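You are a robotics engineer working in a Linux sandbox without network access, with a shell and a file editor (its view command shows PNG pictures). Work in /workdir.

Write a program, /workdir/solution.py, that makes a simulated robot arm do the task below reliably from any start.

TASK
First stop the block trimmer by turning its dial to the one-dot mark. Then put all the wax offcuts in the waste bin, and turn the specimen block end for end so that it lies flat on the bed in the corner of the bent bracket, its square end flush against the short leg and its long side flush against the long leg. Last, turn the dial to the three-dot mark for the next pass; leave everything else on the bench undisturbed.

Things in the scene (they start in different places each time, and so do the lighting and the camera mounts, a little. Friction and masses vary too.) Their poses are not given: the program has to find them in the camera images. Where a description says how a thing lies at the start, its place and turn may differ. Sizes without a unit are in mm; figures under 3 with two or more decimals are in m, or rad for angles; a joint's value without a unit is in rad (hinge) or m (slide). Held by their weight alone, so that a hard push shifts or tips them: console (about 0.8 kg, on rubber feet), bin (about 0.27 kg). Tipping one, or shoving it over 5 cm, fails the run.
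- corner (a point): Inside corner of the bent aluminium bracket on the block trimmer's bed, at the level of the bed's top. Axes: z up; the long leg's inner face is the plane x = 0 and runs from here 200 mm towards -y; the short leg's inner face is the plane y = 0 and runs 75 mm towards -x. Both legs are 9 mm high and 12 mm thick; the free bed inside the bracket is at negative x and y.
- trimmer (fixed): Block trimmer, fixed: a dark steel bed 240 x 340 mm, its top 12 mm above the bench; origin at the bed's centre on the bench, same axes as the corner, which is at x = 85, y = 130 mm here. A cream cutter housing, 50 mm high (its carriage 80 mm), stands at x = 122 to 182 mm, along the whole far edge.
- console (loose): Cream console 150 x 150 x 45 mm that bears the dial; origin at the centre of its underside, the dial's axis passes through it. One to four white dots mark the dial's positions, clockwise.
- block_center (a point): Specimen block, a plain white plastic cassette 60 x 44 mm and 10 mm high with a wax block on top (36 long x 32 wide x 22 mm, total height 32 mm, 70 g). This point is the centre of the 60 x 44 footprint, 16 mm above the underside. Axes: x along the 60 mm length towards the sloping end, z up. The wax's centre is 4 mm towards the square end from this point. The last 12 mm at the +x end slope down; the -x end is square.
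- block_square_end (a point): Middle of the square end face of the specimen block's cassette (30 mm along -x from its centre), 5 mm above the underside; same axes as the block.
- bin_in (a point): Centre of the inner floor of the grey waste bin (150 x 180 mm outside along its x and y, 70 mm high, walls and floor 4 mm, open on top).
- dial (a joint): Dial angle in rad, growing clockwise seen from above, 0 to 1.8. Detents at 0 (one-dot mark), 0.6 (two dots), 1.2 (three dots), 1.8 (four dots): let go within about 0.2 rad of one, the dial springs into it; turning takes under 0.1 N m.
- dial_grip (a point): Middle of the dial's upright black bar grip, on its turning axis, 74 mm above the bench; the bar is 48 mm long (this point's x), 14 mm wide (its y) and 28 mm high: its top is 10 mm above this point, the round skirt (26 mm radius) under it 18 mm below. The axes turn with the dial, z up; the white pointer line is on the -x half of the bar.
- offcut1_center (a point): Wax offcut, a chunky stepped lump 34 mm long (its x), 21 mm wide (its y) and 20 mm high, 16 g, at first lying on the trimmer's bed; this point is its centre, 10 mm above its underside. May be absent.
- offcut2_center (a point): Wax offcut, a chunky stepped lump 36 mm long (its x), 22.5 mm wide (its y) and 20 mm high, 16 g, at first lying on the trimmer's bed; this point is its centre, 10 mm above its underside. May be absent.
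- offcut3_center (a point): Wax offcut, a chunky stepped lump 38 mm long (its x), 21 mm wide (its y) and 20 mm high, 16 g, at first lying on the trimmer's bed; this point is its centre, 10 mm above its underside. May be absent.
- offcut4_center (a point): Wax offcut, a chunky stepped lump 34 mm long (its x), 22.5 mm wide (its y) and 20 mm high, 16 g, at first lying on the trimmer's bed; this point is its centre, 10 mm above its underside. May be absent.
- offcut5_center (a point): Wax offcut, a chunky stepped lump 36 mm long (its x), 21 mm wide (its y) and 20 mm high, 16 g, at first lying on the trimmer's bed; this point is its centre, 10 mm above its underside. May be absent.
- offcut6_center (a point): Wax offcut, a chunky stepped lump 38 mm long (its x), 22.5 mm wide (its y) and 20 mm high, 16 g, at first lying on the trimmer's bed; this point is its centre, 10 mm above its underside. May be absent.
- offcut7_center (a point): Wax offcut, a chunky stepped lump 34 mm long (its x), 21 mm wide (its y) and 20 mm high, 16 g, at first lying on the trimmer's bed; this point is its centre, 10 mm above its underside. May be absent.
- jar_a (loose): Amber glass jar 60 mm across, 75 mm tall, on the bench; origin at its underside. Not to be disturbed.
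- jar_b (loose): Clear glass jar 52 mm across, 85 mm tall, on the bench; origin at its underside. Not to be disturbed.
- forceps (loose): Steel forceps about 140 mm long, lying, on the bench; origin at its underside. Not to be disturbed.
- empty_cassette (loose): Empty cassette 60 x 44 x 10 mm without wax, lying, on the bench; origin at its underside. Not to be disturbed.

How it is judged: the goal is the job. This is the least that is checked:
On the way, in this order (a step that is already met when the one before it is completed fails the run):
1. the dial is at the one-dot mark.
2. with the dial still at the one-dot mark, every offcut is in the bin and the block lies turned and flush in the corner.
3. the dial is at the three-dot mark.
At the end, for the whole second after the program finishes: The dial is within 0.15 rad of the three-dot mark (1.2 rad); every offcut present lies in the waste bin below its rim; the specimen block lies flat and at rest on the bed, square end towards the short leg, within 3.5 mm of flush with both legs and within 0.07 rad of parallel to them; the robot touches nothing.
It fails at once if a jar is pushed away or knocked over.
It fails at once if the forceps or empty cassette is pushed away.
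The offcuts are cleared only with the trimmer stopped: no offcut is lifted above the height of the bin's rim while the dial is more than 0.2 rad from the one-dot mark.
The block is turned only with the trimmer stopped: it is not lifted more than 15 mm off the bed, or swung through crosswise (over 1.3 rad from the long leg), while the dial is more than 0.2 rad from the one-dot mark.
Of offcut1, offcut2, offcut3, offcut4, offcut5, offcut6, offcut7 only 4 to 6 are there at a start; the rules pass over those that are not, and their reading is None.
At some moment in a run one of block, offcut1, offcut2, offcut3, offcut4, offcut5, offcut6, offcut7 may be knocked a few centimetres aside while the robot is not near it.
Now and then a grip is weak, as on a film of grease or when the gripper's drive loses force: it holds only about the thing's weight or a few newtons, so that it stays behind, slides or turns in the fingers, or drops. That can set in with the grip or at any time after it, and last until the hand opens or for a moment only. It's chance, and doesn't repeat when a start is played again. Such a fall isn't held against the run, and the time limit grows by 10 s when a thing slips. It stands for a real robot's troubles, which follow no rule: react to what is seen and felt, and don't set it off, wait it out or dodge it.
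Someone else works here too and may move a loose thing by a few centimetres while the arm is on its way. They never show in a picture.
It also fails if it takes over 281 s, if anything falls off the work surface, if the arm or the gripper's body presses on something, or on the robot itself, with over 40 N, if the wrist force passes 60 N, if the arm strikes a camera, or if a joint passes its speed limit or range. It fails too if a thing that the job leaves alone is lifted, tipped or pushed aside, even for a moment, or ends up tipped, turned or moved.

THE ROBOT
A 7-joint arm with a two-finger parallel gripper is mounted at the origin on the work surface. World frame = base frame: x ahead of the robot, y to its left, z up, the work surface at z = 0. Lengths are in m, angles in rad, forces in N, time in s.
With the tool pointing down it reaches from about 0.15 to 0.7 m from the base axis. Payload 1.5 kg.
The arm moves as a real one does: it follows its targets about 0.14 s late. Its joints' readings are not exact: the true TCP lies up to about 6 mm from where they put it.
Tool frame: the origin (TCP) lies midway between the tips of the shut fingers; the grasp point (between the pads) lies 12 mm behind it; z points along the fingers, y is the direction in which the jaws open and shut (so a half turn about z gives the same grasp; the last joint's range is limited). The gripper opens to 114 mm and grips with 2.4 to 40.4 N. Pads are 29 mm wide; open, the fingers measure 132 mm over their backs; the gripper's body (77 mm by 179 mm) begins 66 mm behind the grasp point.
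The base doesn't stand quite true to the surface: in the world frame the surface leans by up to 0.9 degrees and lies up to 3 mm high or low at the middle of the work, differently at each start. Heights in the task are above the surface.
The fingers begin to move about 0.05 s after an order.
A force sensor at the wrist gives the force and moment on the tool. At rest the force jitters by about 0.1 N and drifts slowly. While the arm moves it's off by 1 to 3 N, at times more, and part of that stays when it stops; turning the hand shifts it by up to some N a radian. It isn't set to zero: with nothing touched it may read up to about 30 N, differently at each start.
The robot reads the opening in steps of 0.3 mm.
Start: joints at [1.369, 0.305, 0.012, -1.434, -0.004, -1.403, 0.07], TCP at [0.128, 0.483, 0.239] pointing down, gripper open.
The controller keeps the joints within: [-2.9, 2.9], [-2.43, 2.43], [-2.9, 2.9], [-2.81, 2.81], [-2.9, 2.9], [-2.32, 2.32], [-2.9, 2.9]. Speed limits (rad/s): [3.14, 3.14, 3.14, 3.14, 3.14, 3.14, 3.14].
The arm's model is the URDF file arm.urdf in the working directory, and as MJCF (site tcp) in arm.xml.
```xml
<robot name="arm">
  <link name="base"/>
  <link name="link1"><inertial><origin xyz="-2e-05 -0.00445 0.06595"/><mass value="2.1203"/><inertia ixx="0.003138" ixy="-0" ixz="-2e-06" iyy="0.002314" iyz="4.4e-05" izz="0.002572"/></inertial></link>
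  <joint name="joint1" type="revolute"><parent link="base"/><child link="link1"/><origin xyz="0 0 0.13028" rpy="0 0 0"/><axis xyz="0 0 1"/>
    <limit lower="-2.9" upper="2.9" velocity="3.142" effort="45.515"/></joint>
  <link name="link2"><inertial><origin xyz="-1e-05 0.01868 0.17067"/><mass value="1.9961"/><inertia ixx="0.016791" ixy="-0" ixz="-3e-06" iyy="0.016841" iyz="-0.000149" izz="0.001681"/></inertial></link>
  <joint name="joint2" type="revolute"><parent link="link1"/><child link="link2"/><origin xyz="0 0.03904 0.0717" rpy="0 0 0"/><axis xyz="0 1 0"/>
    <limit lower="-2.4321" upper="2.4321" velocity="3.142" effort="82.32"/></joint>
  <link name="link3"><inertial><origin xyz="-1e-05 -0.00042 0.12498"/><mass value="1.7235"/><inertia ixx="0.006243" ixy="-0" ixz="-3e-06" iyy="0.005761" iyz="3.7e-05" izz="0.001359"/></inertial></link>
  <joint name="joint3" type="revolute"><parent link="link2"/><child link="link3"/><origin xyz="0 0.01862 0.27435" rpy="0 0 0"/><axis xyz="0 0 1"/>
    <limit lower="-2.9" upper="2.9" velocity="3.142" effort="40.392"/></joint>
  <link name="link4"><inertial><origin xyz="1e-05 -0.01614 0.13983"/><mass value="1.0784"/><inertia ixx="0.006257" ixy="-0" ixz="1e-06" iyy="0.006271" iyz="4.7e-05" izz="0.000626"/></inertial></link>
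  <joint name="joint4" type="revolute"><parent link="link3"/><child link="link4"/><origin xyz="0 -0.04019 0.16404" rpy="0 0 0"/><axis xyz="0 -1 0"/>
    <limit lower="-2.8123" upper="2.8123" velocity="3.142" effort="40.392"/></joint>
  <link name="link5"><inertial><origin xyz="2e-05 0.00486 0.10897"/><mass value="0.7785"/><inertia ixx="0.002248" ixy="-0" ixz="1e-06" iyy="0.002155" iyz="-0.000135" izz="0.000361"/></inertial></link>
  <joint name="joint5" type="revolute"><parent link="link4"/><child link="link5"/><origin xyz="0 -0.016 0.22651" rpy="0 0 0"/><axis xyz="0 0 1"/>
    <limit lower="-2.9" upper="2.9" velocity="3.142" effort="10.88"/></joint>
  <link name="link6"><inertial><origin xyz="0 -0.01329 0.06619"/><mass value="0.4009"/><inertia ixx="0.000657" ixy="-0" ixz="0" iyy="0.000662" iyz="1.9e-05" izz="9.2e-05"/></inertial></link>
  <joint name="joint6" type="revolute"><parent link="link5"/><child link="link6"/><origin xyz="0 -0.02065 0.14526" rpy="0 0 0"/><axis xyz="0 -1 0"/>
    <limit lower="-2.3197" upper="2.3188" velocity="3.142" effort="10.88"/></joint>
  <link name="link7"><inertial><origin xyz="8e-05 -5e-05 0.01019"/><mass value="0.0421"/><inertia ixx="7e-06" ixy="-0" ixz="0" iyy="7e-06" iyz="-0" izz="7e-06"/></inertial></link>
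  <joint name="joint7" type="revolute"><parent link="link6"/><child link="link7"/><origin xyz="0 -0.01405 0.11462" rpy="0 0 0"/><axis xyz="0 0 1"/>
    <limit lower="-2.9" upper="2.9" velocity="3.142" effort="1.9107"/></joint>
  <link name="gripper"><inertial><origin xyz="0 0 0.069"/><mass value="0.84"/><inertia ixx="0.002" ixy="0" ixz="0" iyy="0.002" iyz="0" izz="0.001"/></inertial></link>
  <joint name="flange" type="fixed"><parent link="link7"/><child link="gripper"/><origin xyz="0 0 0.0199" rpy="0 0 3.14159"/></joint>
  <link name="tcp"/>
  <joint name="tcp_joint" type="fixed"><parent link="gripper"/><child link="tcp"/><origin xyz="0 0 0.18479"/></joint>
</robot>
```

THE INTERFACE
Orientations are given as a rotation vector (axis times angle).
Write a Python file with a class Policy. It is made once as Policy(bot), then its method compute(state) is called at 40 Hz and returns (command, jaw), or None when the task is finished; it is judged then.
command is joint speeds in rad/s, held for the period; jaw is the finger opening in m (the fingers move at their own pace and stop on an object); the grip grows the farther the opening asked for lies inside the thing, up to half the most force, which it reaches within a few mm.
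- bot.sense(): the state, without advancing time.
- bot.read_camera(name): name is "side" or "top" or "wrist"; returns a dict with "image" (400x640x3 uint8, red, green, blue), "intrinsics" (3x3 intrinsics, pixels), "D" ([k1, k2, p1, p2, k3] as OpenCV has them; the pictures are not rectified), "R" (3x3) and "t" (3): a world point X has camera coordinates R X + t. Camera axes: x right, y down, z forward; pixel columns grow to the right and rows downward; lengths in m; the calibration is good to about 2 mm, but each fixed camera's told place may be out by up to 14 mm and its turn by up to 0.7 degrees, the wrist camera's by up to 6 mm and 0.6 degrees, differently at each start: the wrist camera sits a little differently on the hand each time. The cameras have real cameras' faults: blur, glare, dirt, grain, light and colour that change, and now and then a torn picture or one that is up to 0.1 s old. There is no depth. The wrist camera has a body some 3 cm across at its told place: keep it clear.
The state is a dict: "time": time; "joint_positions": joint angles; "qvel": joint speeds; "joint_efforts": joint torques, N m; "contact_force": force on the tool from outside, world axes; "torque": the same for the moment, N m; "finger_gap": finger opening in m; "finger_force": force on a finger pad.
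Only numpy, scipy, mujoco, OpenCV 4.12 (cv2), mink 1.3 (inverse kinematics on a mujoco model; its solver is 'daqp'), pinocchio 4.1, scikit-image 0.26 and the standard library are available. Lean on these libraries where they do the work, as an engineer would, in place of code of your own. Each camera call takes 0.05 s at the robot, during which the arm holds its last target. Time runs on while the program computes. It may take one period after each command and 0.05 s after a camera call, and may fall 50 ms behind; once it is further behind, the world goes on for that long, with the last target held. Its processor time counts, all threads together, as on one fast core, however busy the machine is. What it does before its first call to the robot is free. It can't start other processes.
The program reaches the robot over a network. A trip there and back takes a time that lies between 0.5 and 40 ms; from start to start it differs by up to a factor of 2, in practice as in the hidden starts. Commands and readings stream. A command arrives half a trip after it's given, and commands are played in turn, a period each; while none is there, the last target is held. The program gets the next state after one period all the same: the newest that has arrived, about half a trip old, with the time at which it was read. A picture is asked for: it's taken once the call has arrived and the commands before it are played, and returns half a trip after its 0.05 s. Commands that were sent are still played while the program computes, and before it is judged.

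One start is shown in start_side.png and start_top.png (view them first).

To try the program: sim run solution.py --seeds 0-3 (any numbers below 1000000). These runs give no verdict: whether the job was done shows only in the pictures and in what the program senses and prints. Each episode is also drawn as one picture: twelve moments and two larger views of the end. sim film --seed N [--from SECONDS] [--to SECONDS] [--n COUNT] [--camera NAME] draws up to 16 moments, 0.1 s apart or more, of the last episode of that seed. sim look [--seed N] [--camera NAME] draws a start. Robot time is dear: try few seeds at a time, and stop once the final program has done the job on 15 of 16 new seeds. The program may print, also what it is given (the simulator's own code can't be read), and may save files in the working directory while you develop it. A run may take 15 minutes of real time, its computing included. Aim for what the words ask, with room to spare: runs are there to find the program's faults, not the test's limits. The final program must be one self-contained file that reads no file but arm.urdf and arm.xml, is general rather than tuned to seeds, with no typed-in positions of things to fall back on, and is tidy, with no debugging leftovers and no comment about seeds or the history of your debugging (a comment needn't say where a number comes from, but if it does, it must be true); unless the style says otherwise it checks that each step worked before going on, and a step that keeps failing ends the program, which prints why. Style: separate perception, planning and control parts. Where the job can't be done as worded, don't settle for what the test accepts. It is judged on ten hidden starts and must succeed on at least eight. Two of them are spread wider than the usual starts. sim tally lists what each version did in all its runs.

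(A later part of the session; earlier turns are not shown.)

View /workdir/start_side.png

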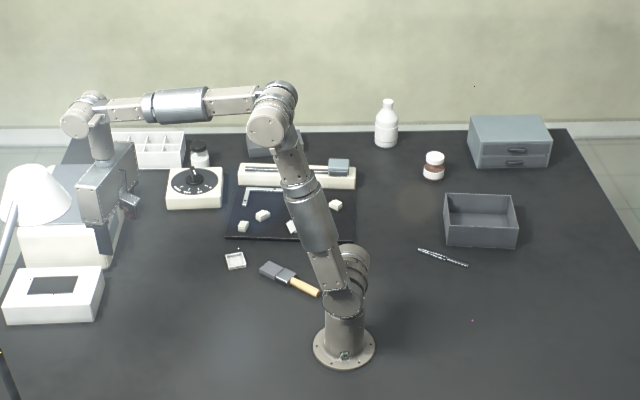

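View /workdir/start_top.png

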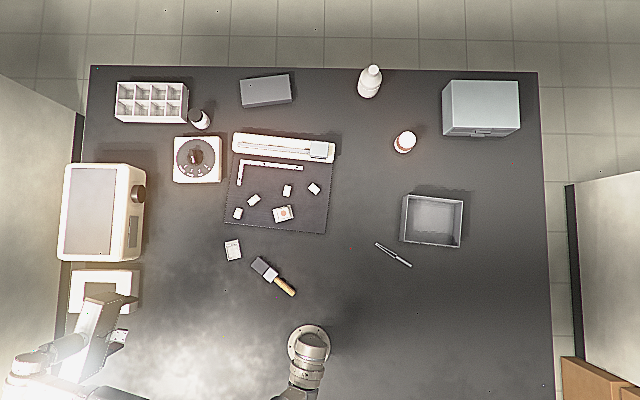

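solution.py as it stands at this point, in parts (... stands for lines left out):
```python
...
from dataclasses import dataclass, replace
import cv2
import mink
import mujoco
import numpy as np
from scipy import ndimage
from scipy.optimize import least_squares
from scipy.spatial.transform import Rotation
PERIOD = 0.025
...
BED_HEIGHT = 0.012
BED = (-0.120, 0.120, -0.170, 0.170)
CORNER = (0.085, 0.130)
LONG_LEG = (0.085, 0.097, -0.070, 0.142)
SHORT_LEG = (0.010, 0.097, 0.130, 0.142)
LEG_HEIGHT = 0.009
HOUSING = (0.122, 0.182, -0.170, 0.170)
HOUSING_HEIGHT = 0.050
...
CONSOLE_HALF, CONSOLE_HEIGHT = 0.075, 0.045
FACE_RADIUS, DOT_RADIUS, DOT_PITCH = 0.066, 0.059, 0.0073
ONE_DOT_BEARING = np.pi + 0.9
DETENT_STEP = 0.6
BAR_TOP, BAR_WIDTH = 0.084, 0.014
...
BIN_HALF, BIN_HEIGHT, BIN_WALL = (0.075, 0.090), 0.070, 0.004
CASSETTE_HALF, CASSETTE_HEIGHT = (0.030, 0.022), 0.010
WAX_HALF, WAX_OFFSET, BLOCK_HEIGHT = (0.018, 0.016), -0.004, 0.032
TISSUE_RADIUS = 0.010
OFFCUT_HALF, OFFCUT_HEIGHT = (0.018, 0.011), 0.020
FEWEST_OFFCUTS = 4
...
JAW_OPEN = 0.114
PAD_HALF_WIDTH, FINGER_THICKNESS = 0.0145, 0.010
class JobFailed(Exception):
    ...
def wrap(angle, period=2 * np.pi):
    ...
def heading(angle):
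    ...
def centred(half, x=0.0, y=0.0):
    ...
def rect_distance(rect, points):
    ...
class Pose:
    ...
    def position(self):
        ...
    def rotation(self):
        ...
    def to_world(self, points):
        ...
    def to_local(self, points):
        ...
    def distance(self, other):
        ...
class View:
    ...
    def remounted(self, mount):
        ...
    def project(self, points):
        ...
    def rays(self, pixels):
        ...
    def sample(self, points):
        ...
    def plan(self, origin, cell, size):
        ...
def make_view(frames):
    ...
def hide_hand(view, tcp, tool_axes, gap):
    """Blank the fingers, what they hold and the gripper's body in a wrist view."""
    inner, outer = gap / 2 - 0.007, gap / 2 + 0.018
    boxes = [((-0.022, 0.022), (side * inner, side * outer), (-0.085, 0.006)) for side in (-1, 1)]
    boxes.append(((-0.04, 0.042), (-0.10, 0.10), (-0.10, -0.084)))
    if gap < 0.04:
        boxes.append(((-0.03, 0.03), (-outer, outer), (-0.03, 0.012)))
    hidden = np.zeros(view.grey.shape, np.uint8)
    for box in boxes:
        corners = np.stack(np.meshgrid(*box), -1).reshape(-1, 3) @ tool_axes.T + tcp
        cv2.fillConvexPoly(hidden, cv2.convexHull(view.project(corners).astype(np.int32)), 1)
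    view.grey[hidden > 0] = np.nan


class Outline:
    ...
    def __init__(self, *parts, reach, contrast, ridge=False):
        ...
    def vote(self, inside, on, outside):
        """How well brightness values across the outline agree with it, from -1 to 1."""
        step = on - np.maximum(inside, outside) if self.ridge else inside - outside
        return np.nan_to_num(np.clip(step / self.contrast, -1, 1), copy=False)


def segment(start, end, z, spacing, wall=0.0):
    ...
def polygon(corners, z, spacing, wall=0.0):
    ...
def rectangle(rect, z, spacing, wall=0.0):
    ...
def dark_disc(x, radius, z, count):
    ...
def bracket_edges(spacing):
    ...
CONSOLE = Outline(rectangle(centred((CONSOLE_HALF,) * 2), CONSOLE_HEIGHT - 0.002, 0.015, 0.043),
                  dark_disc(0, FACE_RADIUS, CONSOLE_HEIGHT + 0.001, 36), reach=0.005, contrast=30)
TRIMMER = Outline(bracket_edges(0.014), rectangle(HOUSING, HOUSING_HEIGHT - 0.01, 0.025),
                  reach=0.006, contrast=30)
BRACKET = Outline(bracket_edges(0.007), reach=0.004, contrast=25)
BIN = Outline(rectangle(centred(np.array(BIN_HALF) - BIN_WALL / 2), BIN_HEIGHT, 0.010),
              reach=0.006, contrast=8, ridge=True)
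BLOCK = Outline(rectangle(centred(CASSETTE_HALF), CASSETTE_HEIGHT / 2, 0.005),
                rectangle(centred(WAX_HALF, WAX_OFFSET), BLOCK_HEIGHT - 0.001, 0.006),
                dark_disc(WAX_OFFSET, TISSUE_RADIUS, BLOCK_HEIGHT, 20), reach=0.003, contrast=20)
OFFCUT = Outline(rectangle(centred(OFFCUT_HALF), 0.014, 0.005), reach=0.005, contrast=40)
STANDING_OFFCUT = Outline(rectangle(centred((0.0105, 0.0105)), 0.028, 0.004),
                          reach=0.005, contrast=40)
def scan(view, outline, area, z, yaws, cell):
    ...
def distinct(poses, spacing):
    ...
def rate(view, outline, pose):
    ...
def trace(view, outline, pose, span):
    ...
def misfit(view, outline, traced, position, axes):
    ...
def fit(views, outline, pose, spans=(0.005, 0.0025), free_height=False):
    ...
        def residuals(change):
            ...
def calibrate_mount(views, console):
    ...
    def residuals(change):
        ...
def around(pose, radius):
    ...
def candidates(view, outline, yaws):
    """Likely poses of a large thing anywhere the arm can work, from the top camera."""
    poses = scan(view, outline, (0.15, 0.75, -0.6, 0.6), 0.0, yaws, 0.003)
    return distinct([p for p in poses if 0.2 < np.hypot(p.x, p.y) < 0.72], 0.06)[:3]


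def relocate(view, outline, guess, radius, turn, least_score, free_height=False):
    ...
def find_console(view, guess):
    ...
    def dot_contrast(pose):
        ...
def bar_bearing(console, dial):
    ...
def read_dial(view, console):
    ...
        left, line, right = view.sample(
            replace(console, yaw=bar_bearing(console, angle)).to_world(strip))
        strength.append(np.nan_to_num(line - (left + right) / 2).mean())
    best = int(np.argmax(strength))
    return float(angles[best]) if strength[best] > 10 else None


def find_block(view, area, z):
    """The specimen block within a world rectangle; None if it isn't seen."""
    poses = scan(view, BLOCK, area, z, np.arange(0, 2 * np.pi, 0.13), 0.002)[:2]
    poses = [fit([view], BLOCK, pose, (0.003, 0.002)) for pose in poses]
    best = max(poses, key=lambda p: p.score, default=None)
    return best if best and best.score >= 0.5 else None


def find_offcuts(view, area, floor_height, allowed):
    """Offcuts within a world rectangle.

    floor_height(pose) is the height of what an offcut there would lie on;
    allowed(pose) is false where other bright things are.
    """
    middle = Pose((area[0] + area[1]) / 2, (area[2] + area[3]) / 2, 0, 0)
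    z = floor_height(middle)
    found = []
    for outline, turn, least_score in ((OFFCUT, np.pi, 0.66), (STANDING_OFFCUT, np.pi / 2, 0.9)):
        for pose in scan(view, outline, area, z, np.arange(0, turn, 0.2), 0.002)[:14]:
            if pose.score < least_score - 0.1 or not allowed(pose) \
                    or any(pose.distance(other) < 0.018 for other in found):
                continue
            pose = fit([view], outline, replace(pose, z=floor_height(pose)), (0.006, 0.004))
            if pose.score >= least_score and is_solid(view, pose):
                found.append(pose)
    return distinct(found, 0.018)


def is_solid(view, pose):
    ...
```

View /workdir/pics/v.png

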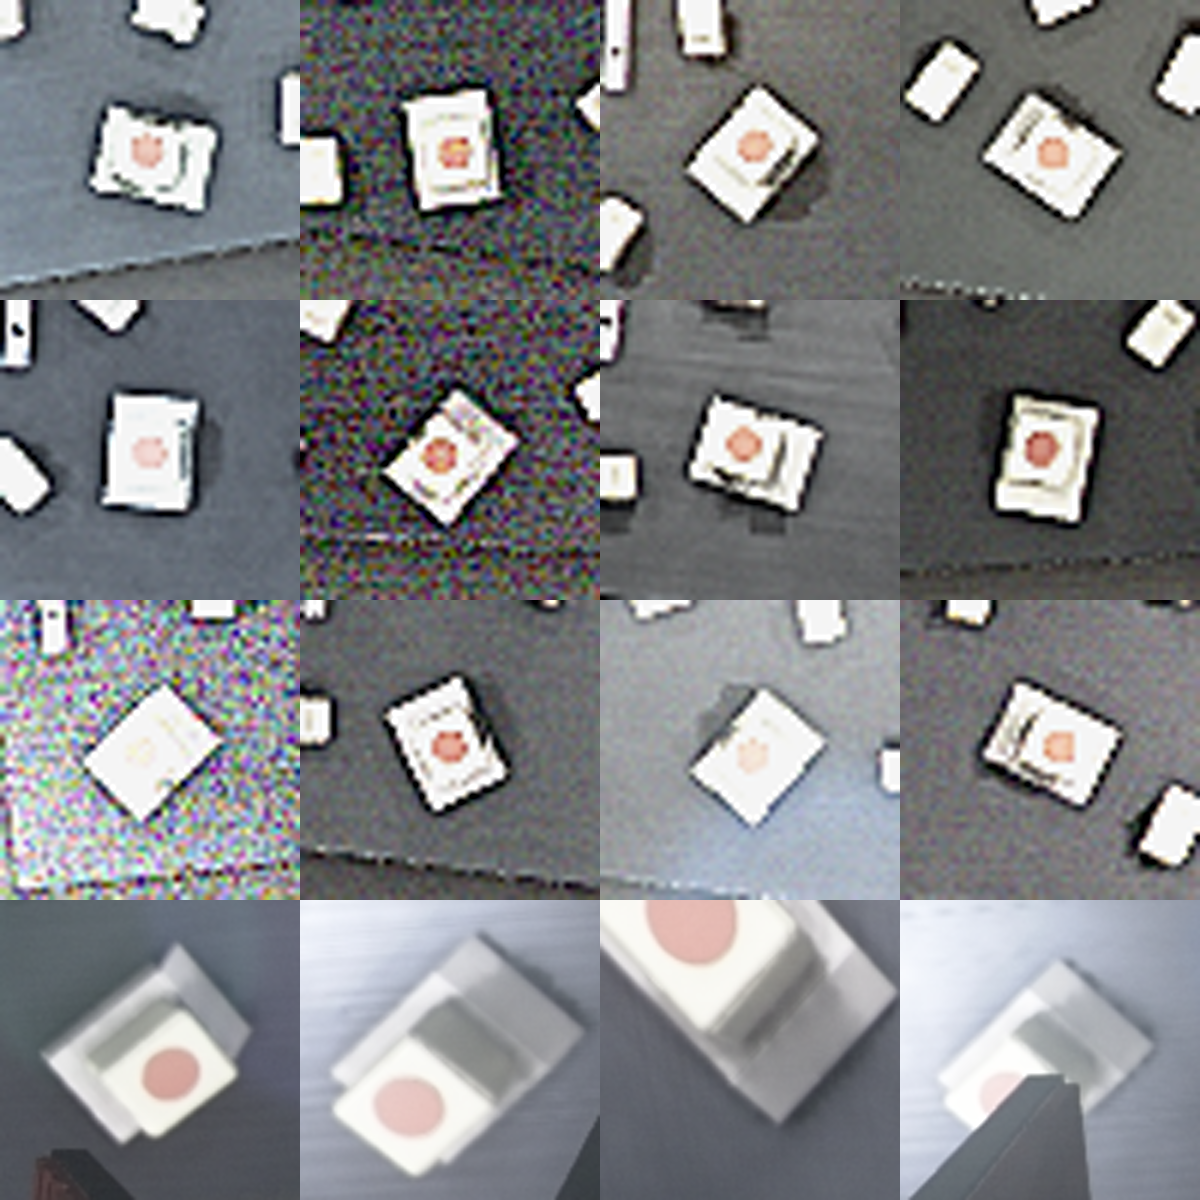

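```bash
cd /workdir; python - <<'E'
s=open('solution.py').read()
s=s.replace("boxes.append(((-0.04, 0.042), (-0.10, 0.10), (-0.10, -0.084)))","boxes.append(((-0.04, 0.021), (-0.10, 0.10), (-0.10, -0.084)))")
s=s.replace("""        return np.nan_to_num(np.clip(step / self.contrast, -1, 1), copy=False)""","""        step[np.isnan(step)] = 0
        return np.clip(step / self.contrast, -1, 1)""")
s=s.replace("0.2 < np.hypot(p.x, p.y) < 0.72]","0.2 < np.hypot(p.x, p.y) < 0.8]").replace("(0.15, 0.75, -0.6, 0.6), 0.0, yaws, 0.003)","(0.15, 0.78, -0.6, 0.6), 0.0, yaws, 0.0035)")
a=s.index("def find_block"); b=s.index("def find_offcuts")
s=s[:a]+'''def find_block(view, area, z):
    """The specimen block within a world rectangle; None if it isn't seen.

    The wax is nearly square, so each quarter turn about it is tried against the cassette.
    """
    poses = []
    for rough in scan(view, BLOCK, area, z, np.arange(0, 2 * np.pi, 0.16), 0.002)[:2]:
        rough = fit([view], BLOCK, rough, (0.003,))
        wax = rough.to_world([WAX_OFFSET, 0, 0])
        for yaw in rough.yaw + np.arange(4) * np.pi / 2:
            turned = Pose(*(wax - WAX_OFFSET * heading(yaw)), wrap(yaw))
            poses.append(fit([view], BLOCK, turned, (0.002, 0.0015)))
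    best = max(poses, key=lambda p: p.score, default=None)
    return best if best and best.score >= 0.58 else None


'''+s[b:]
s+='''

def was_bright(overview, point):
    """Whether the first top picture shows a bright thing at a point on the bench."""
    ring = np.array([r * heading(a) for r in (0.05, 0.07) for a in np.arange(0, 2 * np.pi, 0.3)])
    patch = np.stack(np.meshgrid([-0.004, 0, 0.004], [-0.004, 0, 0.004], [0.008]), -1)
    return np.median(overview.sample(point + patch)) > np.median(overview.sample(point + ring)) + 45


# ======================================================================================
# Planning
# ======================================================================================

TRAVEL_HEIGHT = 0.125
SURVEY_HEIGHT = 0.22
CAMERA_LEAD = 0.086
WRIST_RANGE = 2.7
ARM_REACH, SHOULDER_HEIGHT, HAND_LENGTH = 0.795, 0.202, 0.319

# Camera places relative to what is looked at (ahead, left); the later ones get round glare.
LOOKOUTS = ((0.0, 0.0), (0.0, 0.08), (0.0, -0.08), (0.06, 0.0))
# Camera places over the trimmer, in its frame.
SURVEY_SPOTS = ((0.04, 0.11), (-0.04, 0.0), (0.04, -0.11))
# Places in the bin, in its frame.
BIN_SLOTS = [(x, y) for x in (0.026, -0.026) for y in (-0.036, 0.036, 0.0)]


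@dataclass(frozen=True)
class Obstacle:
    frame: Pose
    rect: tuple
    height: float

    def distance(self, points):
        return rect_distance(self.rect, self.frame.to_local(points))


@dataclass(frozen=True)
class Grasp:
    point: np.ndarray
    yaw: float
    opening: float
    merit: float


def azimuth(point):
    return float(np.arctan2(point[1], point[0]))


def nearest_yaw(yaw, point):
    """Of the two hand turns that give the same grasp, the one that twists the wrist least."""
    return azimuth(point) + wrap(yaw - azimuth(point), np.pi)


def plan_turn(yaw, point, turns, end_point):
    """Hand turns at the start and end of turning a held thing by one of the given angles."""
    def twist(pair):
        return max(abs(pair[0] - azimuth(point)), abs(pair[1] - azimuth(end_point)))

    starts = nearest_yaw(yaw, point) + np.pi * np.array([-1, 0, 1])
    best = min(((start, start + turn) for start in starts for turn in turns), key=twist)
    if twist(best) > WRIST_RANGE:
        raise JobFailed("the wrist cannot turn far enough")
    return best


def within_reach(point):
    """The point, drawn in towards the base as far as the hand needs to point down there."""
    limit = np.sqrt(ARM_REACH ** 2 - (point[2] + HAND_LENGTH - SHOULDER_HEIGHT) ** 2)
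    scale = min(1.0, limit / np.hypot(point[0], point[1]))
    return np.array([point[0] * scale, point[1] * scale, point[2]])


def viewpoint(target, yaw, height, ahead=0.0, left=0.0):
    """TCP position that puts the wrist camera over a target, offset along the hand's axes."""
    return within_reach(Pose(target[0], target[1], height, yaw)
                        .to_world([ahead - CAMERA_LEAD, left, 0]))


def fixed_obstacles(trimmer):
    legs = BED_HEIGHT + LEG_HEIGHT
    return [Obstacle(trimmer, BED, BED_HEIGHT), Obstacle(trimmer, LONG_LEG, legs),
            Obstacle(trimmer, SHORT_LEG, legs), Obstacle(trimmer, HOUSING, HOUSING_HEIGHT)]


def block_obstacles(block):
    return [Obstacle(block, centred(CASSETTE_HALF), CASSETTE_HEIGHT),
            Obstacle(block, centred(WAX_HALF, WAX_OFFSET), BLOCK_HEIGHT)]


def offcut_obstacles(offcuts):
    return [Obstacle(offcut, centred(OFFCUT_HALF), OFFCUT_HEIGHT) for offcut in offcuts]


def clearance(points, tip_height, obstacles):
    """Room in the plane between points and whatever stands higher than the finger tips."""
    room = np.full(points.shape[:-1], np.inf)
    for obstacle in obstacles:
        if obstacle.frame.z + obstacle.height > tip_height - 0.002:
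            taper = 0.004 if obstacle.height > 0.04 else 0.0
            room = np.minimum(room, obstacle.distance(points) - taper)
    return room


def plan_offcut_grasp(offcut, obstacles):
    """The grasp with most room round the fingers, preferably low, central and across the width."""
    grasps = []
    for turn, half, cost in ((0.0, OFFCUT_HALF[1], 0.0), (np.pi / 2, OFFCUT_HALF[0], 0.002)):
        frame = replace(offcut, yaw=offcut.yaw + turn)
        for play in (0.011, 0.007, 0.004):
            reach = np.linspace(half, half + play + FINGER_THICKNESS, 4)
            fingers = np.stack(np.meshgrid(np.linspace(-PAD_HALF_WIDTH, PAD_HALF_WIDTH, 7),
                                           np.concatenate([reach, -reach]), [0.0]), -1)
            for shift in (0.0, -0.006, 0.006, -0.011, 0.011):
                for lift in (0.005, 0.012, 0.0145):
                    point = frame.to_world([shift, 0, lift])
                    room = clearance(frame.to_world(fingers + [shift, 0, 0]), point[2], obstacles)
                    merit = (min(room.min(), play, 0.007) + 0.05 * play
                             - cost - 0.25 * abs(shift) - 0.4 * lift)
                    grasps.append(Grasp(point, nearest_yaw(frame.yaw, point),
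                                        2 * (half + play), merit))
    return max(grasps, key=lambda grasp: grasp.merit)


def free_spot(trimmer, obstacles):
    """A clear place near the middle of the bed."""
    grid = np.stack(np.meshgrid(np.arange(-0.09, 0.06, 0.01), np.arange(-0.14, 0.11, 0.01),
                                [BED_HEIGHT]), -1).reshape(-1, 3)
    points = trimmer.to_world(grid)
    room = clearance(points, points[0, 2] + 0.004, obstacles)
    return points[np.argmax(np.minimum(room, 0.04) - 0.05 * np.hypot(grid[:, 0], grid[:, 1]))]


def corner_pose(trimmer, gap=0.0):
    """The block's pose with its square end and long side a gap away from the legs."""
    centre = [CORNER[0] - CASSETTE_HALF[1] - gap, CORNER[1] - CASSETTE_HALF[0] - gap, BED_HEIGHT]
    return Pose(*trimmer.to_world(centre), trimmer.yaw - np.pi / 2)


def is_flush(block, trimmer):
    goal = corner_pose(trimmer)
    offset = np.abs(goal.to_local(block.position)[:2]).max()
    return offset < 0.002 and abs(wrap(block.yaw - goal.yaw)) < 0.04


# ======================================================================================
# Control
# ======================================================================================

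class Arm:
    """Straight-line motion with the hand pointing down, and the fingers."""

    JOINT_SPEED = 2.2

    def __init__(self):
        self.model = mujoco.MjModel.from_xml_path("arm.xml")
        self.sensed = mink.Configuration(self.model)
        self.planned = mink.Configuration(self.model)
        self.tcp_task = mink.FrameTask("tcp", "site", 1.0, 0.3, lm_damping=1e-3)
        self.elbow_task = mink.PostureTask(self.model, np.array([0, 0, 0.1, 0, 0, 0, 0]) + 1e-4)
        self.limits = [mink.ConfigurationLimit(self.model, min_distance_from_limits=0.05)]
        self.state = self.point = self.yaw = None
        self.jaw = JAW_OPEN

    def update(self, state):
        self.state = state
        self.sensed.update(np.array(state["joint_positions"]))
        if self.point is None:
            self.planned.update(self.sensed.q)
            self.point, axes = self.tool()
            self.yaw = azimuth(axes[:, 0])

    def tool(self):
        """Sensed position and axes of the TCP."""
        frame = self.sensed.get_transform_frame_to_world("tcp", "site")
        return frame.translation().copy(), frame.rotation().as_matrix()

    @property
    def force(self):
        return np.array(self.state["contact_force"])

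    @property
    def gap(self):
        return self.state["finger_gap"]

    def step(self, point, yaw):
        """Joint speeds that bring the arm's target to a hand pose in one period."""
        c, s = np.cos(yaw), np.sin(yaw)
        down = mink.SO3.from_matrix(np.array([[c, s, 0], [s, -c, 0], [0, 0, -1.0]]))
        before = self.planned.q
        self.tcp_task.set_target(mink.SE3.from_rotation_and_translation(down, point))
        self.elbow_task.set_target(before * [1, 1, 0.9, 1, 1, 1, 1])
        for _ in range(2):
            self.planned.integrate_inplace(
                mink.solve_ik(self.planned, [self.tcp_task, self.elbow_task], PERIOD, "daqp",
                              damping=1e-8, limits=self.limits), PERIOD)
        speeds = (self.planned.q - before) / PERIOD
        speeds /= max(1.0, np.abs(speeds).max() / self.JOINT_SPEED)
        self.planned.update(before + speeds * PERIOD)
        self.point, self.yaw = np.array(point), yaw
        return speeds

    def wait(self, seconds):
        for _ in range(round(seconds / PERIOD)):
            yield np.zeros(7)

    def settle(self):
        """Wait until the joints have been still for a moment."""
        yield from self.wait(0.2)
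        still = 0
        for _ in range(40):
            still = still + 1 if np.abs(self.state["qvel"]).max() < 0.015 else 0
            if still >= 5:
                return
            yield np.zeros(7)

    def trim(self):
        """Take out what is left between the planned and the sensed joint angles, in free air."""
        yield from self.settle()
        error = self.planned.q - self.sensed.q
        for _ in range(8):
            yield error / (8 * PERIOD)

    def resting_force(self):
        readings = []
        for _ in range(6):
            readings.append(self.force)
            yield np.zeros(7)
        return np.mean(readings, axis=0)

    def give_way(self):
        """Bring the target back to where the hand really is."""
        here = self.tool()[0]
        for _ in range(2):
            yield self.step(here, self.yaw)

    def move(self, point, yaw=None, speed=0.25, turn_speed=1.0, limit=25.0, stop=None):
        """Move smoothly to a pose. False if the force changed by limit or stop() became true."""
        start, start_yaw, zero = self.point, self.yaw, self.force
        yaw = start_yaw if yaw is None else yaw
        length = np.linalg.norm(point - start)
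        seconds = max(length / speed, abs(yaw - start_yaw) / turn_speed,
                      0.25 + 1.6 * np.sqrt(length))
        count = int(seconds / PERIOD) + 1
        for u in np.arange(1, count + 1) / count:
            if np.linalg.norm(self.force - zero) > limit:
                yield from self.give_way()
                return False
            if stop and stop():
                return False
            share = u ** 3 * (10 - 15 * u + 6 * u * u)
            yield self.step(start + share * (point - start), start_yaw + share * (yaw - start_yaw))
        return True

    def rise(self, height, **options):
        """Go straight up to at least a height."""
        if self.point[2] > height - 0.002:
            return True
        return (yield from self.move(np.array([*self.point[:2], height]), **options))

    def probe(self, direction, distance, speed, threshold):
        """Creep along a direction until something pushes back. True if something did."""
        yield from self.settle()
        zero = yield from self.resting_force()
        start, direction = self.point, np.array(direction, float)
        for tick in range(1, int(distance / (speed * PERIOD)) + 10):
            change = self.force - zero
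            if -change @ direction > threshold or np.linalg.norm(change) > 4 * threshold:
                yield from self.give_way()
                return True
            yield self.step(start + direction * min(tick * speed * PERIOD, distance), self.yaw)
        return False

    def descend(self, point, clear_height):
        """Come down on a point, slowly below clear_height. False if stopped well short of it."""
        if not (yield from self.move(np.array([*point[:2], clear_height]), limit=10.0)):
            return False
        yield from self.trim()
        if (yield from self.probe([0, 0, -1], clear_height - point[2], 0.025, 5.0)):
            short = self.point[2] - point[2]
            yield from self.move(self.point + [0, 0, 0.002])
            return short < 0.005
        return True

    def set_jaw(self, opening):
        """Move the fingers and wait until they have stopped."""
        self.jaw = opening
        gaps = []
        while len(gaps) < 10 or (np.ptp(gaps[-5:]) > 0.0005 and len(gaps) < 80):
            gaps.append(self.gap)
            yield np.zeros(7)

    def is_empty(self):
        return self.gap < 0.008


# ======================================================================================
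# Job
# ======================================================================================

class Job:
    """The steps of the task, with what is known of the scene."""

    def __init__(self, bot, arm):
        self.bot, self.arm = bot, arm
        self.mount = np.zeros(6)
        self.overview = self.console = self.trimmer = self.bin = self.block = None
        self.offcuts = []
        self.expected = FEWEST_OFFCUTS
        self.released = 0
        self.fell_at = []

    def run(self):
        yield from self.arm.wait(0.1)
        self.overview = yield from self.picture("top", 5)
        consoles = candidates(self.overview, CONSOLE, np.arange(0, np.pi / 2, 0.08))
        trimmers = candidates(self.overview, TRIMMER, np.arange(-1.0, 1.01, 0.05))
        bins = candidates(self.overview, BIN, np.arange(0, np.pi, 0.05))

        yield from self.locate_console(consoles)
        yield from self.set_dial(0)
        yield from self.locate_bin(bins)
        yield from self.locate_trimmer(trimmers)
        for _ in range(3):
            yield from self.clear_offcuts()
            yield from self.place_block()
            yield from self.set_dial(2)
            if (yield from self.block_in_corner()) and not self.offcuts:
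                print("Done: offcuts in the bin, block in the corner, dial at three dots.")
                return
            yield from self.set_dial(0)
        raise JobFailed("the bed does not stay as it was left")

    # ---- Looking ---------------------------------------------------------------------

    def picture(self, camera, count):
        frames = []
        for _ in range(count):
            frames.append(self.bot.read_camera(camera))
            yield np.zeros(7)
        return make_view(frames)

    def travel(self, point, yaw):
        """Go to a pose, above everything on the bench."""
        yield from self.arm.rise(min(TRAVEL_HEIGHT, point[2]))
        if not (yield from self.arm.move(point, yaw)):
            raise JobFailed("the hand ran into something on its way")

    def look_from(self, point, yaw):
        yield from self.travel(point, yaw)
        yield from self.arm.settle()
        view = (yield from self.picture("wrist", 3)).remounted(self.mount)
        hide_hand(view, *self.arm.tool(), self.arm.gap)
        return view

    def look_for(self, find, target, yaw, height, ahead=0.0, lookouts=LOOKOUTS):
        """Look at a target from one place after another until find(view) gives a result."""
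        for forward, left in lookouts:
            view = yield from self.look_from(
                viewpoint(target, yaw, height, ahead + forward, left), yaw)
            result = find(view)
            if result is not None:
                return result
        return None

    # ---- Dial ------------------------------------------------------------------------

    def locate_console(self, guesses):
        """Find the console, and calibrate the wrist camera by turning the hand above it."""
        for guess in guesses[:1] + guesses:
            outward = azimuth(guess.position)
            above = within_reach(guess.position + [0, 0, 0.16])
            yield from self.travel(within_reach(above + [0, 0, 0.06]), outward + 1.1)
            yield from self.arm.trim()
            views, poses = [], []
            for turn in (1.1, 0.0, -1.1):
                views.append((yield from self.look_from(above, outward + turn)))
                poses.append(relocate(views[-1], CONSOLE, guess, 0.07, 0.4, 0.55, True))
            if None in poses:
                continue
            mount = calibrate_mount(views, poses[1])
            poses = [fit([view.remounted(mount)], CONSOLE, pose, (0.008, 0.003), True)
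                     for view, pose in zip(views, poses)]
            if max(pose.distance(poses[1]) for pose in poses) < 0.002:
                self.mount, self.console = mount, poses[1]
                return
        raise JobFailed("the console was not found")

    def see_dial(self, view):
        console = find_console(view, self.console)
        if console is None:
            return None
        self.console = console
        return read_dial(view, console)

    def set_dial(self, mark):
        """Turn the dial to a mark (0 is one dot) and see that it rests there."""
        goal = mark * DETENT_STEP
        for attempt in range(6):
            self.arm.jaw = 0.08
            centre = self.console.position
            angle = yield from self.look_for(self.see_dial, centre, azimuth(centre), 0.15, 0.02)
            if angle is None:
                raise JobFailed("the dial cannot be read")
            if abs(angle - goal) < 0.14:
                return
            if attempt < 5:
                yield from self.turn_dial(angle, goal)
        raise JobFailed(f"the dial does not stay at the mark with {mark + 1} dots")

    def turn_dial(self, angle, goal):
        arm = self.arm
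        grip = self.console.to_world([0, 0, BAR_TOP - 0.017])
        start, end = plan_turn(bar_bearing(self.console, angle), grip, [angle - goal], grip)
        arm.jaw = BAR_WIDTH + 0.03
        yield from self.travel(np.array([*grip[:2], TRAVEL_HEIGHT]), start)
        if (yield from arm.descend(grip, grip[2] + 0.027)):
            yield from arm.set_jaw(0.0)
            if abs(arm.gap - BAR_WIDTH) < 0.005:
                yield from arm.move(arm.point, end, turn_speed=0.6, limit=15.0)
                yield from arm.settle()
            yield from arm.set_jaw(BAR_WIDTH + 0.02)
        yield from arm.rise(TRAVEL_HEIGHT)

    # ---- Trimmer and bin -------------------------------------------------------------

    def see_bin(self, view):
        return relocate(view, BIN, self.bin, 0.07, 0.35, 0.4)

    def locate_bin(self, guesses):
        for self.bin in guesses:
            self.bin = replace(self.bin, z=self.console.z)
            centre = self.bin.position
            found = yield from self.look_for(self.see_bin, centre,
                                             nearest_yaw(self.bin.yaw, centre), 0.16, 0.02)
            if found:
                self.bin = found
                return
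        raise JobFailed("the waste bin was not found")

    def view_bed(self):
        spots = [self.trimmer.to_world([x, y, 0]) for x, y in SURVEY_SPOTS]
        if np.linalg.norm(spots[-1] - self.arm.point) < np.linalg.norm(spots[0] - self.arm.point):
            spots.reverse()
        views = []
        for spot in spots:
            views.append((yield from self.look_from(
                viewpoint(spot, self.trimmer.yaw, SURVEY_HEIGHT), self.trimmer.yaw)))
        return views

    def locate_trimmer(self, guesses):
        """Find the trimmer and what lies on it, then feel the height of its bed."""
        self.arm.jaw = 0.0
        for guess in guesses[:1] + guesses:
            self.trimmer = guess
            views = yield from self.view_bed()
            poses = [relocate(view, BRACKET, guess, 0.04, 0.1, 0.6, True) for view in views]
            if not any(poses):
                continue
            best = max(filter(None, poses), key=lambda p: p.score)
            self.trimmer = fit(views, BRACKET, best, free_height=True)
            shift = (self.trimmer.position - guess.position) * [1, 1, 0]
            self.overview = replace(self.overview, centre=self.overview.centre + shift)
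            self.take_stock(views)
            bed_height = yield from self.feel_bed()
            if bed_height is not None:
                error = bed_height - BED_HEIGHT - self.trimmer.z
                self.mount[:3] += views[0].axes.T @ [0, 0, error]
                self.trimmer, self.bin, self.console = (
                    replace(p, z=p.z + error) for p in (self.trimmer, self.bin, self.console))
                return
        raise JobFailed("the trimmer's bed was not found")

    def feel_bed(self):
        spot = free_spot(self.trimmer, self.obstacles(self.offcuts))
        yield from self.travel(np.array([*spot[:2], TRAVEL_HEIGHT]), self.trimmer.yaw)
        if not (yield from self.arm.descend(spot + [0, 0, 0.012], spot[2] + 0.04)):
            return None
        if not (yield from self.arm.probe([0, 0, -1], 0.024, 0.01, 4.0)):
            return None
        return self.arm.point[2]

    def obstacles(self, offcuts):
        return (fixed_obstacles(self.trimmer) + offcut_obstacles(offcuts)
                + (block_obstacles(self.block) if self.block else [])
                + [Obstacle(self.bin, centred(BIN_HALF), BIN_HEIGHT),
                   Obstacle(self.console, centred((CONSOLE_HALF,) * 2), CONSOLE_HEIGHT)])

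    # ---- Offcuts ---------------------------------------------------------------------

    def on_bed(self, pose):
        return rect_distance(BED, self.trimmer.to_local(pose.position)) < 0

    def floor_height(self, pose):
        return self.trimmer.z + (BED_HEIGHT if self.on_bed(pose) else 0.0)

    def see_offcuts(self, view, area):
        """Offcuts outside the bin. Off the bed, only clear ones that weren't there at first."""
        others = [o for o in self.obstacles([]) if o.rect != BED]

        def allowed(pose):
            return (min(o.distance(pose.position) for o in others) > 0.003
                    and (self.on_bed(pose) or not was_bright(self.overview, pose.position)))

        return [pose for pose in find_offcuts(view, area, self.floor_height, allowed)
                if self.on_bed(pose) or pose.score > 0.8]

    def see_block(self, view, area):
        block = find_block(view, area, self.trimmer.z + BED_HEIGHT)
        self.block = block or self.block
        return block

    def take_stock(self, views):
        """Note the block and the offcuts in views of the whole bed."""
        for view in (views[1], views[0], views[2]):
            if self.see_block(view, around(self.trimmer, 0.18)):
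                break
        seen = [self.see_offcuts(view, around(self.trimmer, 0.25)) for view in views]
        self.offcuts = distinct(sum(seen, []), 0.02)
        self.expected = max(self.expected, self.released + max(map(len, seen)))

    def search_bench(self):
        """Look for fallen offcuts where they fell and on every side of the bin."""
        sides = [self.bin.to_world([x, y, 0])
                 for x, y in ((0.12, 0), (0, 0.14), (-0.12, 0), (0, -0.14))]
        for spot in self.fell_at[-1:] + sides:
            yaw = azimuth(spot)
            view = yield from self.look_from(viewpoint(spot, yaw, SURVEY_HEIGHT, 0.02), yaw)
            self.bin = self.see_bin(view) or self.bin
            self.offcuts = self.see_offcuts(view, centred((0.2, 0.25), *spot[:2]))
            if self.offcuts:
                return

    def count_in_bin(self):
        """Offcuts known to be in the bin: let go in it, fallen just over it, or seen in it."""
        inside = Obstacle(self.bin, centred(BIN_HALF), BIN_HEIGHT)
        yaw = nearest_yaw(self.bin.yaw, self.bin.position)
        view = yield from self.look_from(viewpoint(self.bin.position, yaw, 0.16), yaw)
        seen = find_offcuts(view, around(self.bin, 0.09), lambda _: self.bin.z + BIN_WALL,
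                            lambda pose: inside.distance(pose.position) < -0.008)
        fell_in = sum(inside.distance(point) < 0.05 for point in self.fell_at)
        return max(len(seen), self.released + fell_in)

    def clear_offcuts(self):
        for attempt in range(24):
            if not self.offcuts:
                self.arm.jaw = 0.0
                self.take_stock((yield from self.view_bed()))
            if not self.offcuts and self.released < self.expected:
                yield from self.search_bench()
                if not self.offcuts:
                    if (yield from self.count_in_bin()) < self.expected:
                        raise JobFailed("an offcut is neither in the bin nor to be seen outside it")
                    self.released = self.expected
            if not self.offcuts:
                return
            if (yield from self.pick_offcut()):
                yield from self.bin_offcut()
        raise JobFailed("the offcuts could not all be put in the bin")

    def grasp_of(self, offcut):
        others = [other for other in self.offcuts if other is not offcut]
        return plan_offcut_grasp(offcut, self.obstacles(others))

    def pick_offcut(self):
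        """Take a close look at the offcut with most room round it and grip it. True if held."""
        arm = self.arm
        target = max(self.offcuts, key=lambda offcut: self.grasp_of(offcut).merit)
        self.offcuts.remove(target)
        arm.jaw = 0.045

        def see_target(view):
            if self.block and self.block.distance(target) < 0.13:
                self.see_block(view, around(self.block, 0.05))
            seen = self.see_offcuts(view, around(target, 0.09))
            nearest = min(seen, key=target.distance, default=None)
            if nearest is None or nearest.distance(target) > 0.06:
                return None
            self.offcuts = seen + [old for old in self.offcuts
                                   if all(old.distance(new) > 0.02 for new in seen)]
            return nearest

        offcut = yield from self.look_for(see_target, target.position,
                                          nearest_yaw(target.yaw, target.position),
                                          TRAVEL_HEIGHT, 0.015, LOOKOUTS[:3])
        if offcut is None:
            return False
        grasp = self.grasp_of(offcut)
        self.offcuts.remove(offcut)
        arm.jaw = grasp.opening
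        yield from self.travel(np.array([*grasp.point[:2], TRAVEL_HEIGHT - 0.02]), grasp.yaw)
        if (yield from arm.descend(grasp.point, offcut.z + 0.036)):
            yield from arm.set_jaw(0.0)
            if 0.012 < arm.gap < 0.043:
                return True
            yield from arm.set_jaw(grasp.opening)
        yield from arm.rise(TRAVEL_HEIGHT)
        return False

    def bin_offcut(self):
        """Carry the held offcut to the bin, see where the bin is now, and let go inside it."""
        arm = self.arm
        yaw = nearest_yaw(self.bin.yaw, self.bin.position)
        yield from arm.rise(TRAVEL_HEIGHT, stop=arm.is_empty)
        yield from arm.move(viewpoint(self.bin.position, yaw, 0.14, 0.035), yaw, stop=arm.is_empty)
        if not arm.is_empty():
            found = yield from self.look_for(self.see_bin, self.bin.position, yaw, 0.14, 0.035)
            if found is None:
                raise JobFailed("the waste bin is no longer to be seen")
            self.bin = found
            slot = self.bin.to_world([*BIN_SLOTS[self.released % len(BIN_SLOTS)], 0.04])
            yield from self.travel(np.array([*slot[:2], TRAVEL_HEIGHT]),
                                   nearest_yaw(self.bin.yaw, slot))
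            yield from arm.move(slot, speed=0.07, limit=8.0)
            yield from arm.wait(0.2)
        if arm.is_empty():
            print("An offcut slipped from the fingers.")
            self.fell_at.append(arm.tool()[0])
            self.offcuts = []
        elif arm.point[2] < self.bin.z + BIN_HEIGHT:
            yield from arm.set_jaw(arm.gap + 0.014)
            self.released += 1
        else:
            yield from arm.rise(TRAVEL_HEIGHT)
            raise JobFailed("something blocks the way into the bin")
        yield from arm.rise(TRAVEL_HEIGHT)

    # ---- Block -----------------------------------------------------------------------

    def look_at_block(self):
        """See the block from straight above, and the bracket with it if the block is near it."""
        def see(view):
            block = self.see_block(view, around(self.block, 0.06))
            if block and block.distance(corner_pose(self.trimmer)) < 0.03:
                self.trimmer = fit([view], BRACKET, self.trimmer, (0.003, 0.002))
            self.offcuts = self.see_offcuts(view, around(self.block, 0.1))
            return block

        for _ in range(4):
            if self.block:
                before = self.block
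                block = yield from self.look_for(see, before.position, self.trimmer.yaw,
                                                 TRAVEL_HEIGHT)
                if block and block.distance(before) < 0.015:
                    return
                if block:
                    continue
            self.take_stock((yield from self.view_bed()))
        raise JobFailed("the specimen block was not found")

    def block_in_corner(self):
        yield from self.look_at_block()
        return is_flush(self.block, self.trimmer)

    def place_block(self):
        for attempt in range(6):
            flush = yield from self.block_in_corner()
            if self.offcuts:
                yield from self.clear_offcuts()
            elif flush:
                return
            elif attempt < 5:
                yield from self.carry_block()
        raise JobFailed("the block does not come to lie flush in the corner")

    def carry_block(self):
        """Grip the wax, turn the block over the clear bed, and seat it against both legs."""
        arm, block, trimmer = self.arm, self.block, self.trimmer
        hold = [WAX_OFFSET, 0, CASSETTE_HEIGHT + 0.006]
        beside = corner_pose(trimmer, 0.005)
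        grip, seat = block.to_world(hold), beside.to_world(hold)
        turn = wrap(beside.yaw - block.yaw)
        start, end = plan_turn(block.yaw, grip, [turn, turn - np.sign(turn) * 2 * np.pi], seat)
        opening = 2 * WAX_HALF[1] + 0.022
        arm.jaw = opening
        yield from self.travel(np.array([*grip[:2], TRAVEL_HEIGHT - 0.02]), start)
        if (yield from arm.descend(grip, block.z + BLOCK_HEIGHT + 0.008)):
            yield from arm.set_jaw(0.0)
            if abs(arm.gap - 2 * WAX_HALF[1]) < 0.003:
                yield from self.seat_block(seat, end)
            yield from arm.set_jaw(opening)
        yield from arm.rise(TRAVEL_HEIGHT)

    def seat_block(self, seat, yaw):
        arm, lift = self.arm, np.array([0, 0, 0.008])
        path = [(arm.point + lift, arm.yaw)]
        if abs(yaw - arm.yaw) > 0.2:
            middle = corner_pose(self.trimmer, 0.045)
            path += [(np.array([middle.x, middle.y, seat[2]]) + lift, turn)
                     for turn in (arm.yaw, yaw)]
        for point, turn in path + [(seat + lift, yaw)]:
            if not (yield from arm.move(point, turn, speed=0.08, turn_speed=0.8, limit=15.0,
                                        stop=arm.is_empty)):
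                return
        self.block = corner_pose(self.trimmer)
        yield from arm.probe([0, 0, -1], lift[2] + 0.005, 0.01, 3.0)
        yield from arm.move(arm.point + [0, 0, 0.001])
        to_long_leg, to_short_leg = heading(self.trimmer.yaw), heading(self.trimmer.yaw + np.pi / 2)
        yield from arm.probe(to_long_leg, 0.010, 0.006, 3.0)
        yield from arm.move(arm.point - 0.0005 * to_long_leg)
        yield from arm.probe(to_short_leg, 0.010, 0.006, 3.0)
        yield from arm.probe(to_long_leg, 0.002, 0.004, 2.0)
        yield from arm.probe([0, 0, -1], 0.002, 0.005, 2.0)


class Policy:
    def __init__(self, bot):
        cv2.setNumThreads(1)
        self.arm = Arm()
        self.steps = self.work(Job(bot, self.arm))

    def work(self, job):
        try:
            yield from job.run()
        except JobFailed as reason:
            print(f"Stopped: {reason}.")
        yield from self.arm.settle()

    def compute(self, state):
        self.arm.update(state)
        speeds = next(self.steps, None)
        return None if speeds is None else (speeds, self.arm.jaw)
'''
open('solution.py','w').write(s)
E
cat > dev/tail.py <<'E'

# ---------------- development logging ----------------
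import pickle, time as _time, inspect as _inspect
np.set_printoptions(precision=4,suppress=True,linewidth=200)
_L={'views':[],'ticks':[],'msgs':[]}; _P={}
def _f(r):
    if isinstance(r,Pose): return '(%.4f %.4f %.4f %.3f s%.2f)'%(r.x,r.y,r.z,r.yaw,r.score)
    if isinstance(r,(list,tuple)): return '['+' '.join(map(_f,r))+']'
    if isinstance(r,float): return '%.4f'%r
    if isinstance(r,View): return 'V%d'%(len(_L['views'])-1)
    if callable(r): return 'fn'
    return str(r)
def _say(m):
    _L['msgs'].append('%6.1f %s'%(_P['arm'].state['time'],m))
def _wrapf(name,fn,args=False):
    if _inspect.isgeneratorfunction(fn):
        def g(*a,**k):
            n=len(_L['ticks']); 
            if not args: _say('> '+name)
            r=yield from fn(*a,**k)
            if args:
                F=np.array([t['contact_force'] for t in _L['ticks'][n:]] or [[0,0,0]]); A=_P['arm']
                _say('   %s%s -> %s at %s err %s dF %.1f gap %.4f ff %.1f'%(name,_f(a[1:]),_f(r),A.tool()[0],(A.tool()[0]-A.point)*1e3,np.linalg.norm(F-F[0],axis=1).max(),A.gap,A.state['finger_force']))
            return r
        return g
    def f(*a,**k):
        r=fn(*a,**k); _say('   %s V%d -> %s'%(name,len(_L['views'])-1,_f(r))); return r
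    return f
for n in 'candidates relocate calibrate_mount find_console read_dial find_block'.split(): globals()[n]=_wrapf(n,globals()[n])
for n in 'locate_console set_dial turn_dial locate_bin locate_trimmer clear_offcuts search_bench count_in_bin pick_offcut bin_offcut place_block carry_block seat_block see_offcuts'.split(): setattr(Job,n,_wrapf(n,getattr(Job,n)))
for n in 'probe descend set_jaw'.split(): setattr(Arm,n,_wrapf(n,getattr(Arm,n),True))
_if=is_flush
def is_flush(b,t):
    g=corner_pose(t); r=_if(b,t); _say('   FLUSH %s off %s yaw %.3f trimmer %s'%(r,g.to_local(b.position)[:2]*1e3,wrap(b.yaw-g.yaw),_f(t))); return r
_mv=make_view
def make_view(fr):
    A=_P['arm']; j=_P['job']
    _L['views'].append(dict(frames=fr,tool=A.tool(),gap=A.gap,mount=j.mount.copy(),t=A.state['time'],known={k:(None if getattr(j,k) is None else tuple(vars(getattr(j,k)).values())) for k in ('trimmer','bin','console','block')})); return _mv(fr)
_work=Policy.work; _comp=Policy.compute
def work(s,job):
    _P['job']=job; _P['arm']=s.arm; return _work(s,job)
def _dump():
    import zlib
    k='%03d'%(zlib.crc32(_L['views'][0]['frames'][0]['t'].round(4).tobytes())%1000)
    pickle.dump(_L,open('data/r%s.pkl'%k,'wb')); open('data/r%s.txt'%k,'w').write('\n'.join(_L['msgs'])+'\n'); print('log',k, 'released',_P['job'].released,[m for m in _L['msgs'] if 'FLUSH' in m][-1:])
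def compute(s,st):
    try: r=_comp(s,st)
    except Exception:
        _dump(); raise
    _L['ticks'].append(dict(st,point=s.arm.point,tcp=s.arm.tool()[0],yaw=s.arm.yaw,jaw=s.arm.jaw))
    if r is None or (st['time']>278 and not _P.get('d')): _P['d']=1; _dump()
    return r
Policy.work=work; Policy.compute=compute
E
cat > dev/go.sh <<'E'
cd /workdir; cat solution.py dev/tail.py > dev/logged.py; sim run dev/logged.py --seeds $1
E
OMP_NUM_THREADS=1 python dev/t1.py 2>&1 | cut -c1-200| grep -v -e '  tri' 
```

```text
[ WARN:0@24.178] global loadsave.cpp:1063 imwrite_ Unsupported depth image for selected encoder is fallbacked to CV_8U.
0 con 0.472 0.370 0.000 0.32 s=0.88 | 0.451 -0.376 0.000 1.36 s=0.42 | 0.503 0.135 0.000 0.08 s=0.40
  bin 0.444 -0.390 0.000 2.90 s=0.64 | 0.426 -0.463 0.000 2.90 s=0.23 | 0.493 0.114 0.000 0.05 s=0.23 2.183056116104126
1 con 0.444 -0.369 0.000 1.04 s=1.00 | 0.458 0.342 0.000 0.00 s=0.46 | 0.574 0.058 0.000 0.08 s=0.40
  bin 0.455 0.314 0.000 0.00 s=0.73 | 0.433 0.475 0.000 1.55 s=0.30 | 0.731 0.023 0.000 0.15 s=0.22 1.5421395301818848
2 con 0.423 -0.407 0.000 1.36 s=1.00 | 0.616 -0.068 0.000 1.36 s=0.44 | 0.602 -0.148 0.000 1.36 s=0.34
  bin 0.556 -0.092 0.000 2.95 s=0.37 | 0.483 0.328 0.000 2.90 s=0.36 | 0.178 0.286 0.000 0.00 s=0.22 1.9156732559204102
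3 con 0.552 -0.355 0.000 1.12 s=1.00 | 0.636 0.069 0.000 0.00 s=0.40 | 0.510 0.545 0.000 1.52 s=0.39
  bin 0.549 0.377 0.000 3.10 s=0.72 | 0.626 0.069 0.000 0.00 s=0.33 | 0.549 0.086 0.000 1.55 s=0.27 1.6883666515350342
4 con 0.426 -0.421 0.000 1.28 s=1.00 | 0.584 0.331 0.000 1.52 s=0.44 | 0.612 0.037 0.000 1.44 s=0.42
  bin 0.581 0.306 0.000 3.10 s=0.72 | 0.552 0.065 0.000 1.40 s=0.25 | 0.584 0.377 0.000 3.10 s=0.22 1.4670145511627197
5 con 0.490 0.370 0.000 0.16 s=0.94 | 0.602 -0.239 0.000 1.52 s=0.44 | 0.623 -0.015 0.000 1.52 s=0.41
  bin 0.574 -0.390 0.000 3.00 s=0.90 | 0.563 -0.463 0.000 3.00 s=0.27 | 0.574 -0.029 0.000 3.05 s=0.22 1.5450105667114258
6 con 0.598 0.426 0.000 0.16 s=0.99 | 0.623 0.163 0.000 1.44 s=0.43 | 0.647 0.023 0.000 1.44 s=0.42
  bin 0.574 -0.344 0.000 0.15 s=0.95 | 0.448 0.475 0.000 0.00 s=0.28 | 0.651 0.177 0.000 3.05 s=0.26 1.8226947784423828
7 con 0.574 -0.390 0.000 0.08 s=1.00 | 0.528 0.114 0.000 1.44 s=0.44 | 0.591 0.104 0.000 1.44 s=0.43
  bin 0.574 0.317 0.000 2.95 s=0.72 | 0.616 0.054 0.000 3.00 s=0.26 | 0.584 0.387 0.000 3.00 s=0.23 1.4455513954162598
8 con 0.574 0.450 0.000 1.36 s=1.00 | 0.563 0.205 0.000 0.16 s=0.43 | 0.658 0.047 0.000 0.00 s=0.38
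  bin 0.367 -0.306 0.000 2.95 s=0.84 | 0.609 0.180 0.000 0.00 s=0.34 | 0.378 -0.246 0.000 2.95 s=0.30 1.310410737991333
9 con 0.472 0.370 0.000 0.32 s=0.93 | 0.500 0.132 0.000 0.00 s=0.40 | 0.451 -0.376 0.000 1.36 s=0.37
  bin 0.444 -0.393 0.000 2.90 s=0.60 | 0.640 0.104 0.000 0.10 s=0.26 | 0.643 0.009 0.000 0.00 s=0.23 3.4061059951782227
10 con 0.528 -0.411 0.000 1.12 s=1.00 | 0.640 -0.022 0.000 1.44 s=0.40 | 0.773 -0.043 0.000 1.44 s=0.35
  bin 0.633 0.216 0.000 3.00 s=0.96 | 0.619 0.139 0.000 2.95 s=0.33 | 0.643 0.293 0.000 3.00 s=0.23 1.778355360031128
11 con 0.517 0.363 0.000 1.28 s=0.97 | 0.535 -0.012 0.000 1.44 s=0.42 | 0.545 -0.428 0.000 0.00 s=0.37
  bin 0.542 -0.439 0.000 0.00 s=0.85 | 0.664 -0.061 0.000 3.00 s=0.20 1.1974046230316162
12 con 0.584 -0.411 0.000 1.52 s=0.98 | 0.535 -0.001 0.000 1.44 s=0.49 | 0.602 -0.173 0.000 1.44 s=0.41
  bin 0.643 0.240 0.000 0.00 s=0.82 | 0.567 -0.005 0.000 3.00 s=0.34 | 0.700 -0.106 0.000 3.00 s=0.25 1.7871155738830566
0.465 0.368 0.001 0.35 s=0.92 1.2699999999999994 0.4991414546966553
0.438 -0.404 0.000 2.91 s=0.46
L 0.480 0.044 0.001 0.08 s=0.98 0.04620862007141113
  b 0.416 0.127 0.012 -2.42 s=0.85 0.4495360851287842
  o 0.513 0.090 0.012 0.14 s=0.98 | 0.441 -0.025 0.012 0.04 s=0.85 0.2526063919067383
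C 0.483 0.042 0.005 0.08 s=0.94 0.042618513107299805
  b None 0.5362706184387207
  o 0.441 -0.035 0.012 0.02 s=1.00 | 0.479 -0.095 0.012 0.39 s=1.00 | 0.515 0.093 0.012 -0.01 s=1.00 | 0.519 -0.032 0.012 0.46 s=1.00 0.3961904048919678
C2 0.484 0.044 -0.004 0.08 s=0.74 0.03353142738342285
  b 0.423 0.131 0.012 -0.79 s=0.78 0.6473090648651123
  o 0.440 -0.029 0.012 0.05 s=1.00 | 0.479 -0.091 0.012 0.24 s=1.00 | 0.515 0.096 0.012 0.04 s=1.00 | 0.518 -0.028 0.012 0.35 s=1.00 | 0.617 0.028 0.012 1.13 s=0.76 0.4401559829711914
C3 0.483 0.041 0.004 0.08 s=0.92 0.05944418907165527
  b None 0.5667276382446289
  o 0.440 -0.036 0.012 0.01 s=1.00 | 0.517 -0.034 0.012 0.46 s=1.00 | 0.514 0.093 0.012 -0.03 s=0.96 0.2683122158050537
C3j 0.483 0.041 0.004 0.08 s=0.92 0.05245542526245117
  b 0.423 0.127 0.012 -0.83 s=0.80 0.5308599472045898
  o 0.478 -0.097 0.012 0.41 s=1.00 | 0.517 -0.034 0.012 0.46 s=1.00 | 0.514 0.093 0.012 -0.03 s=0.98 0.40148377418518066
```

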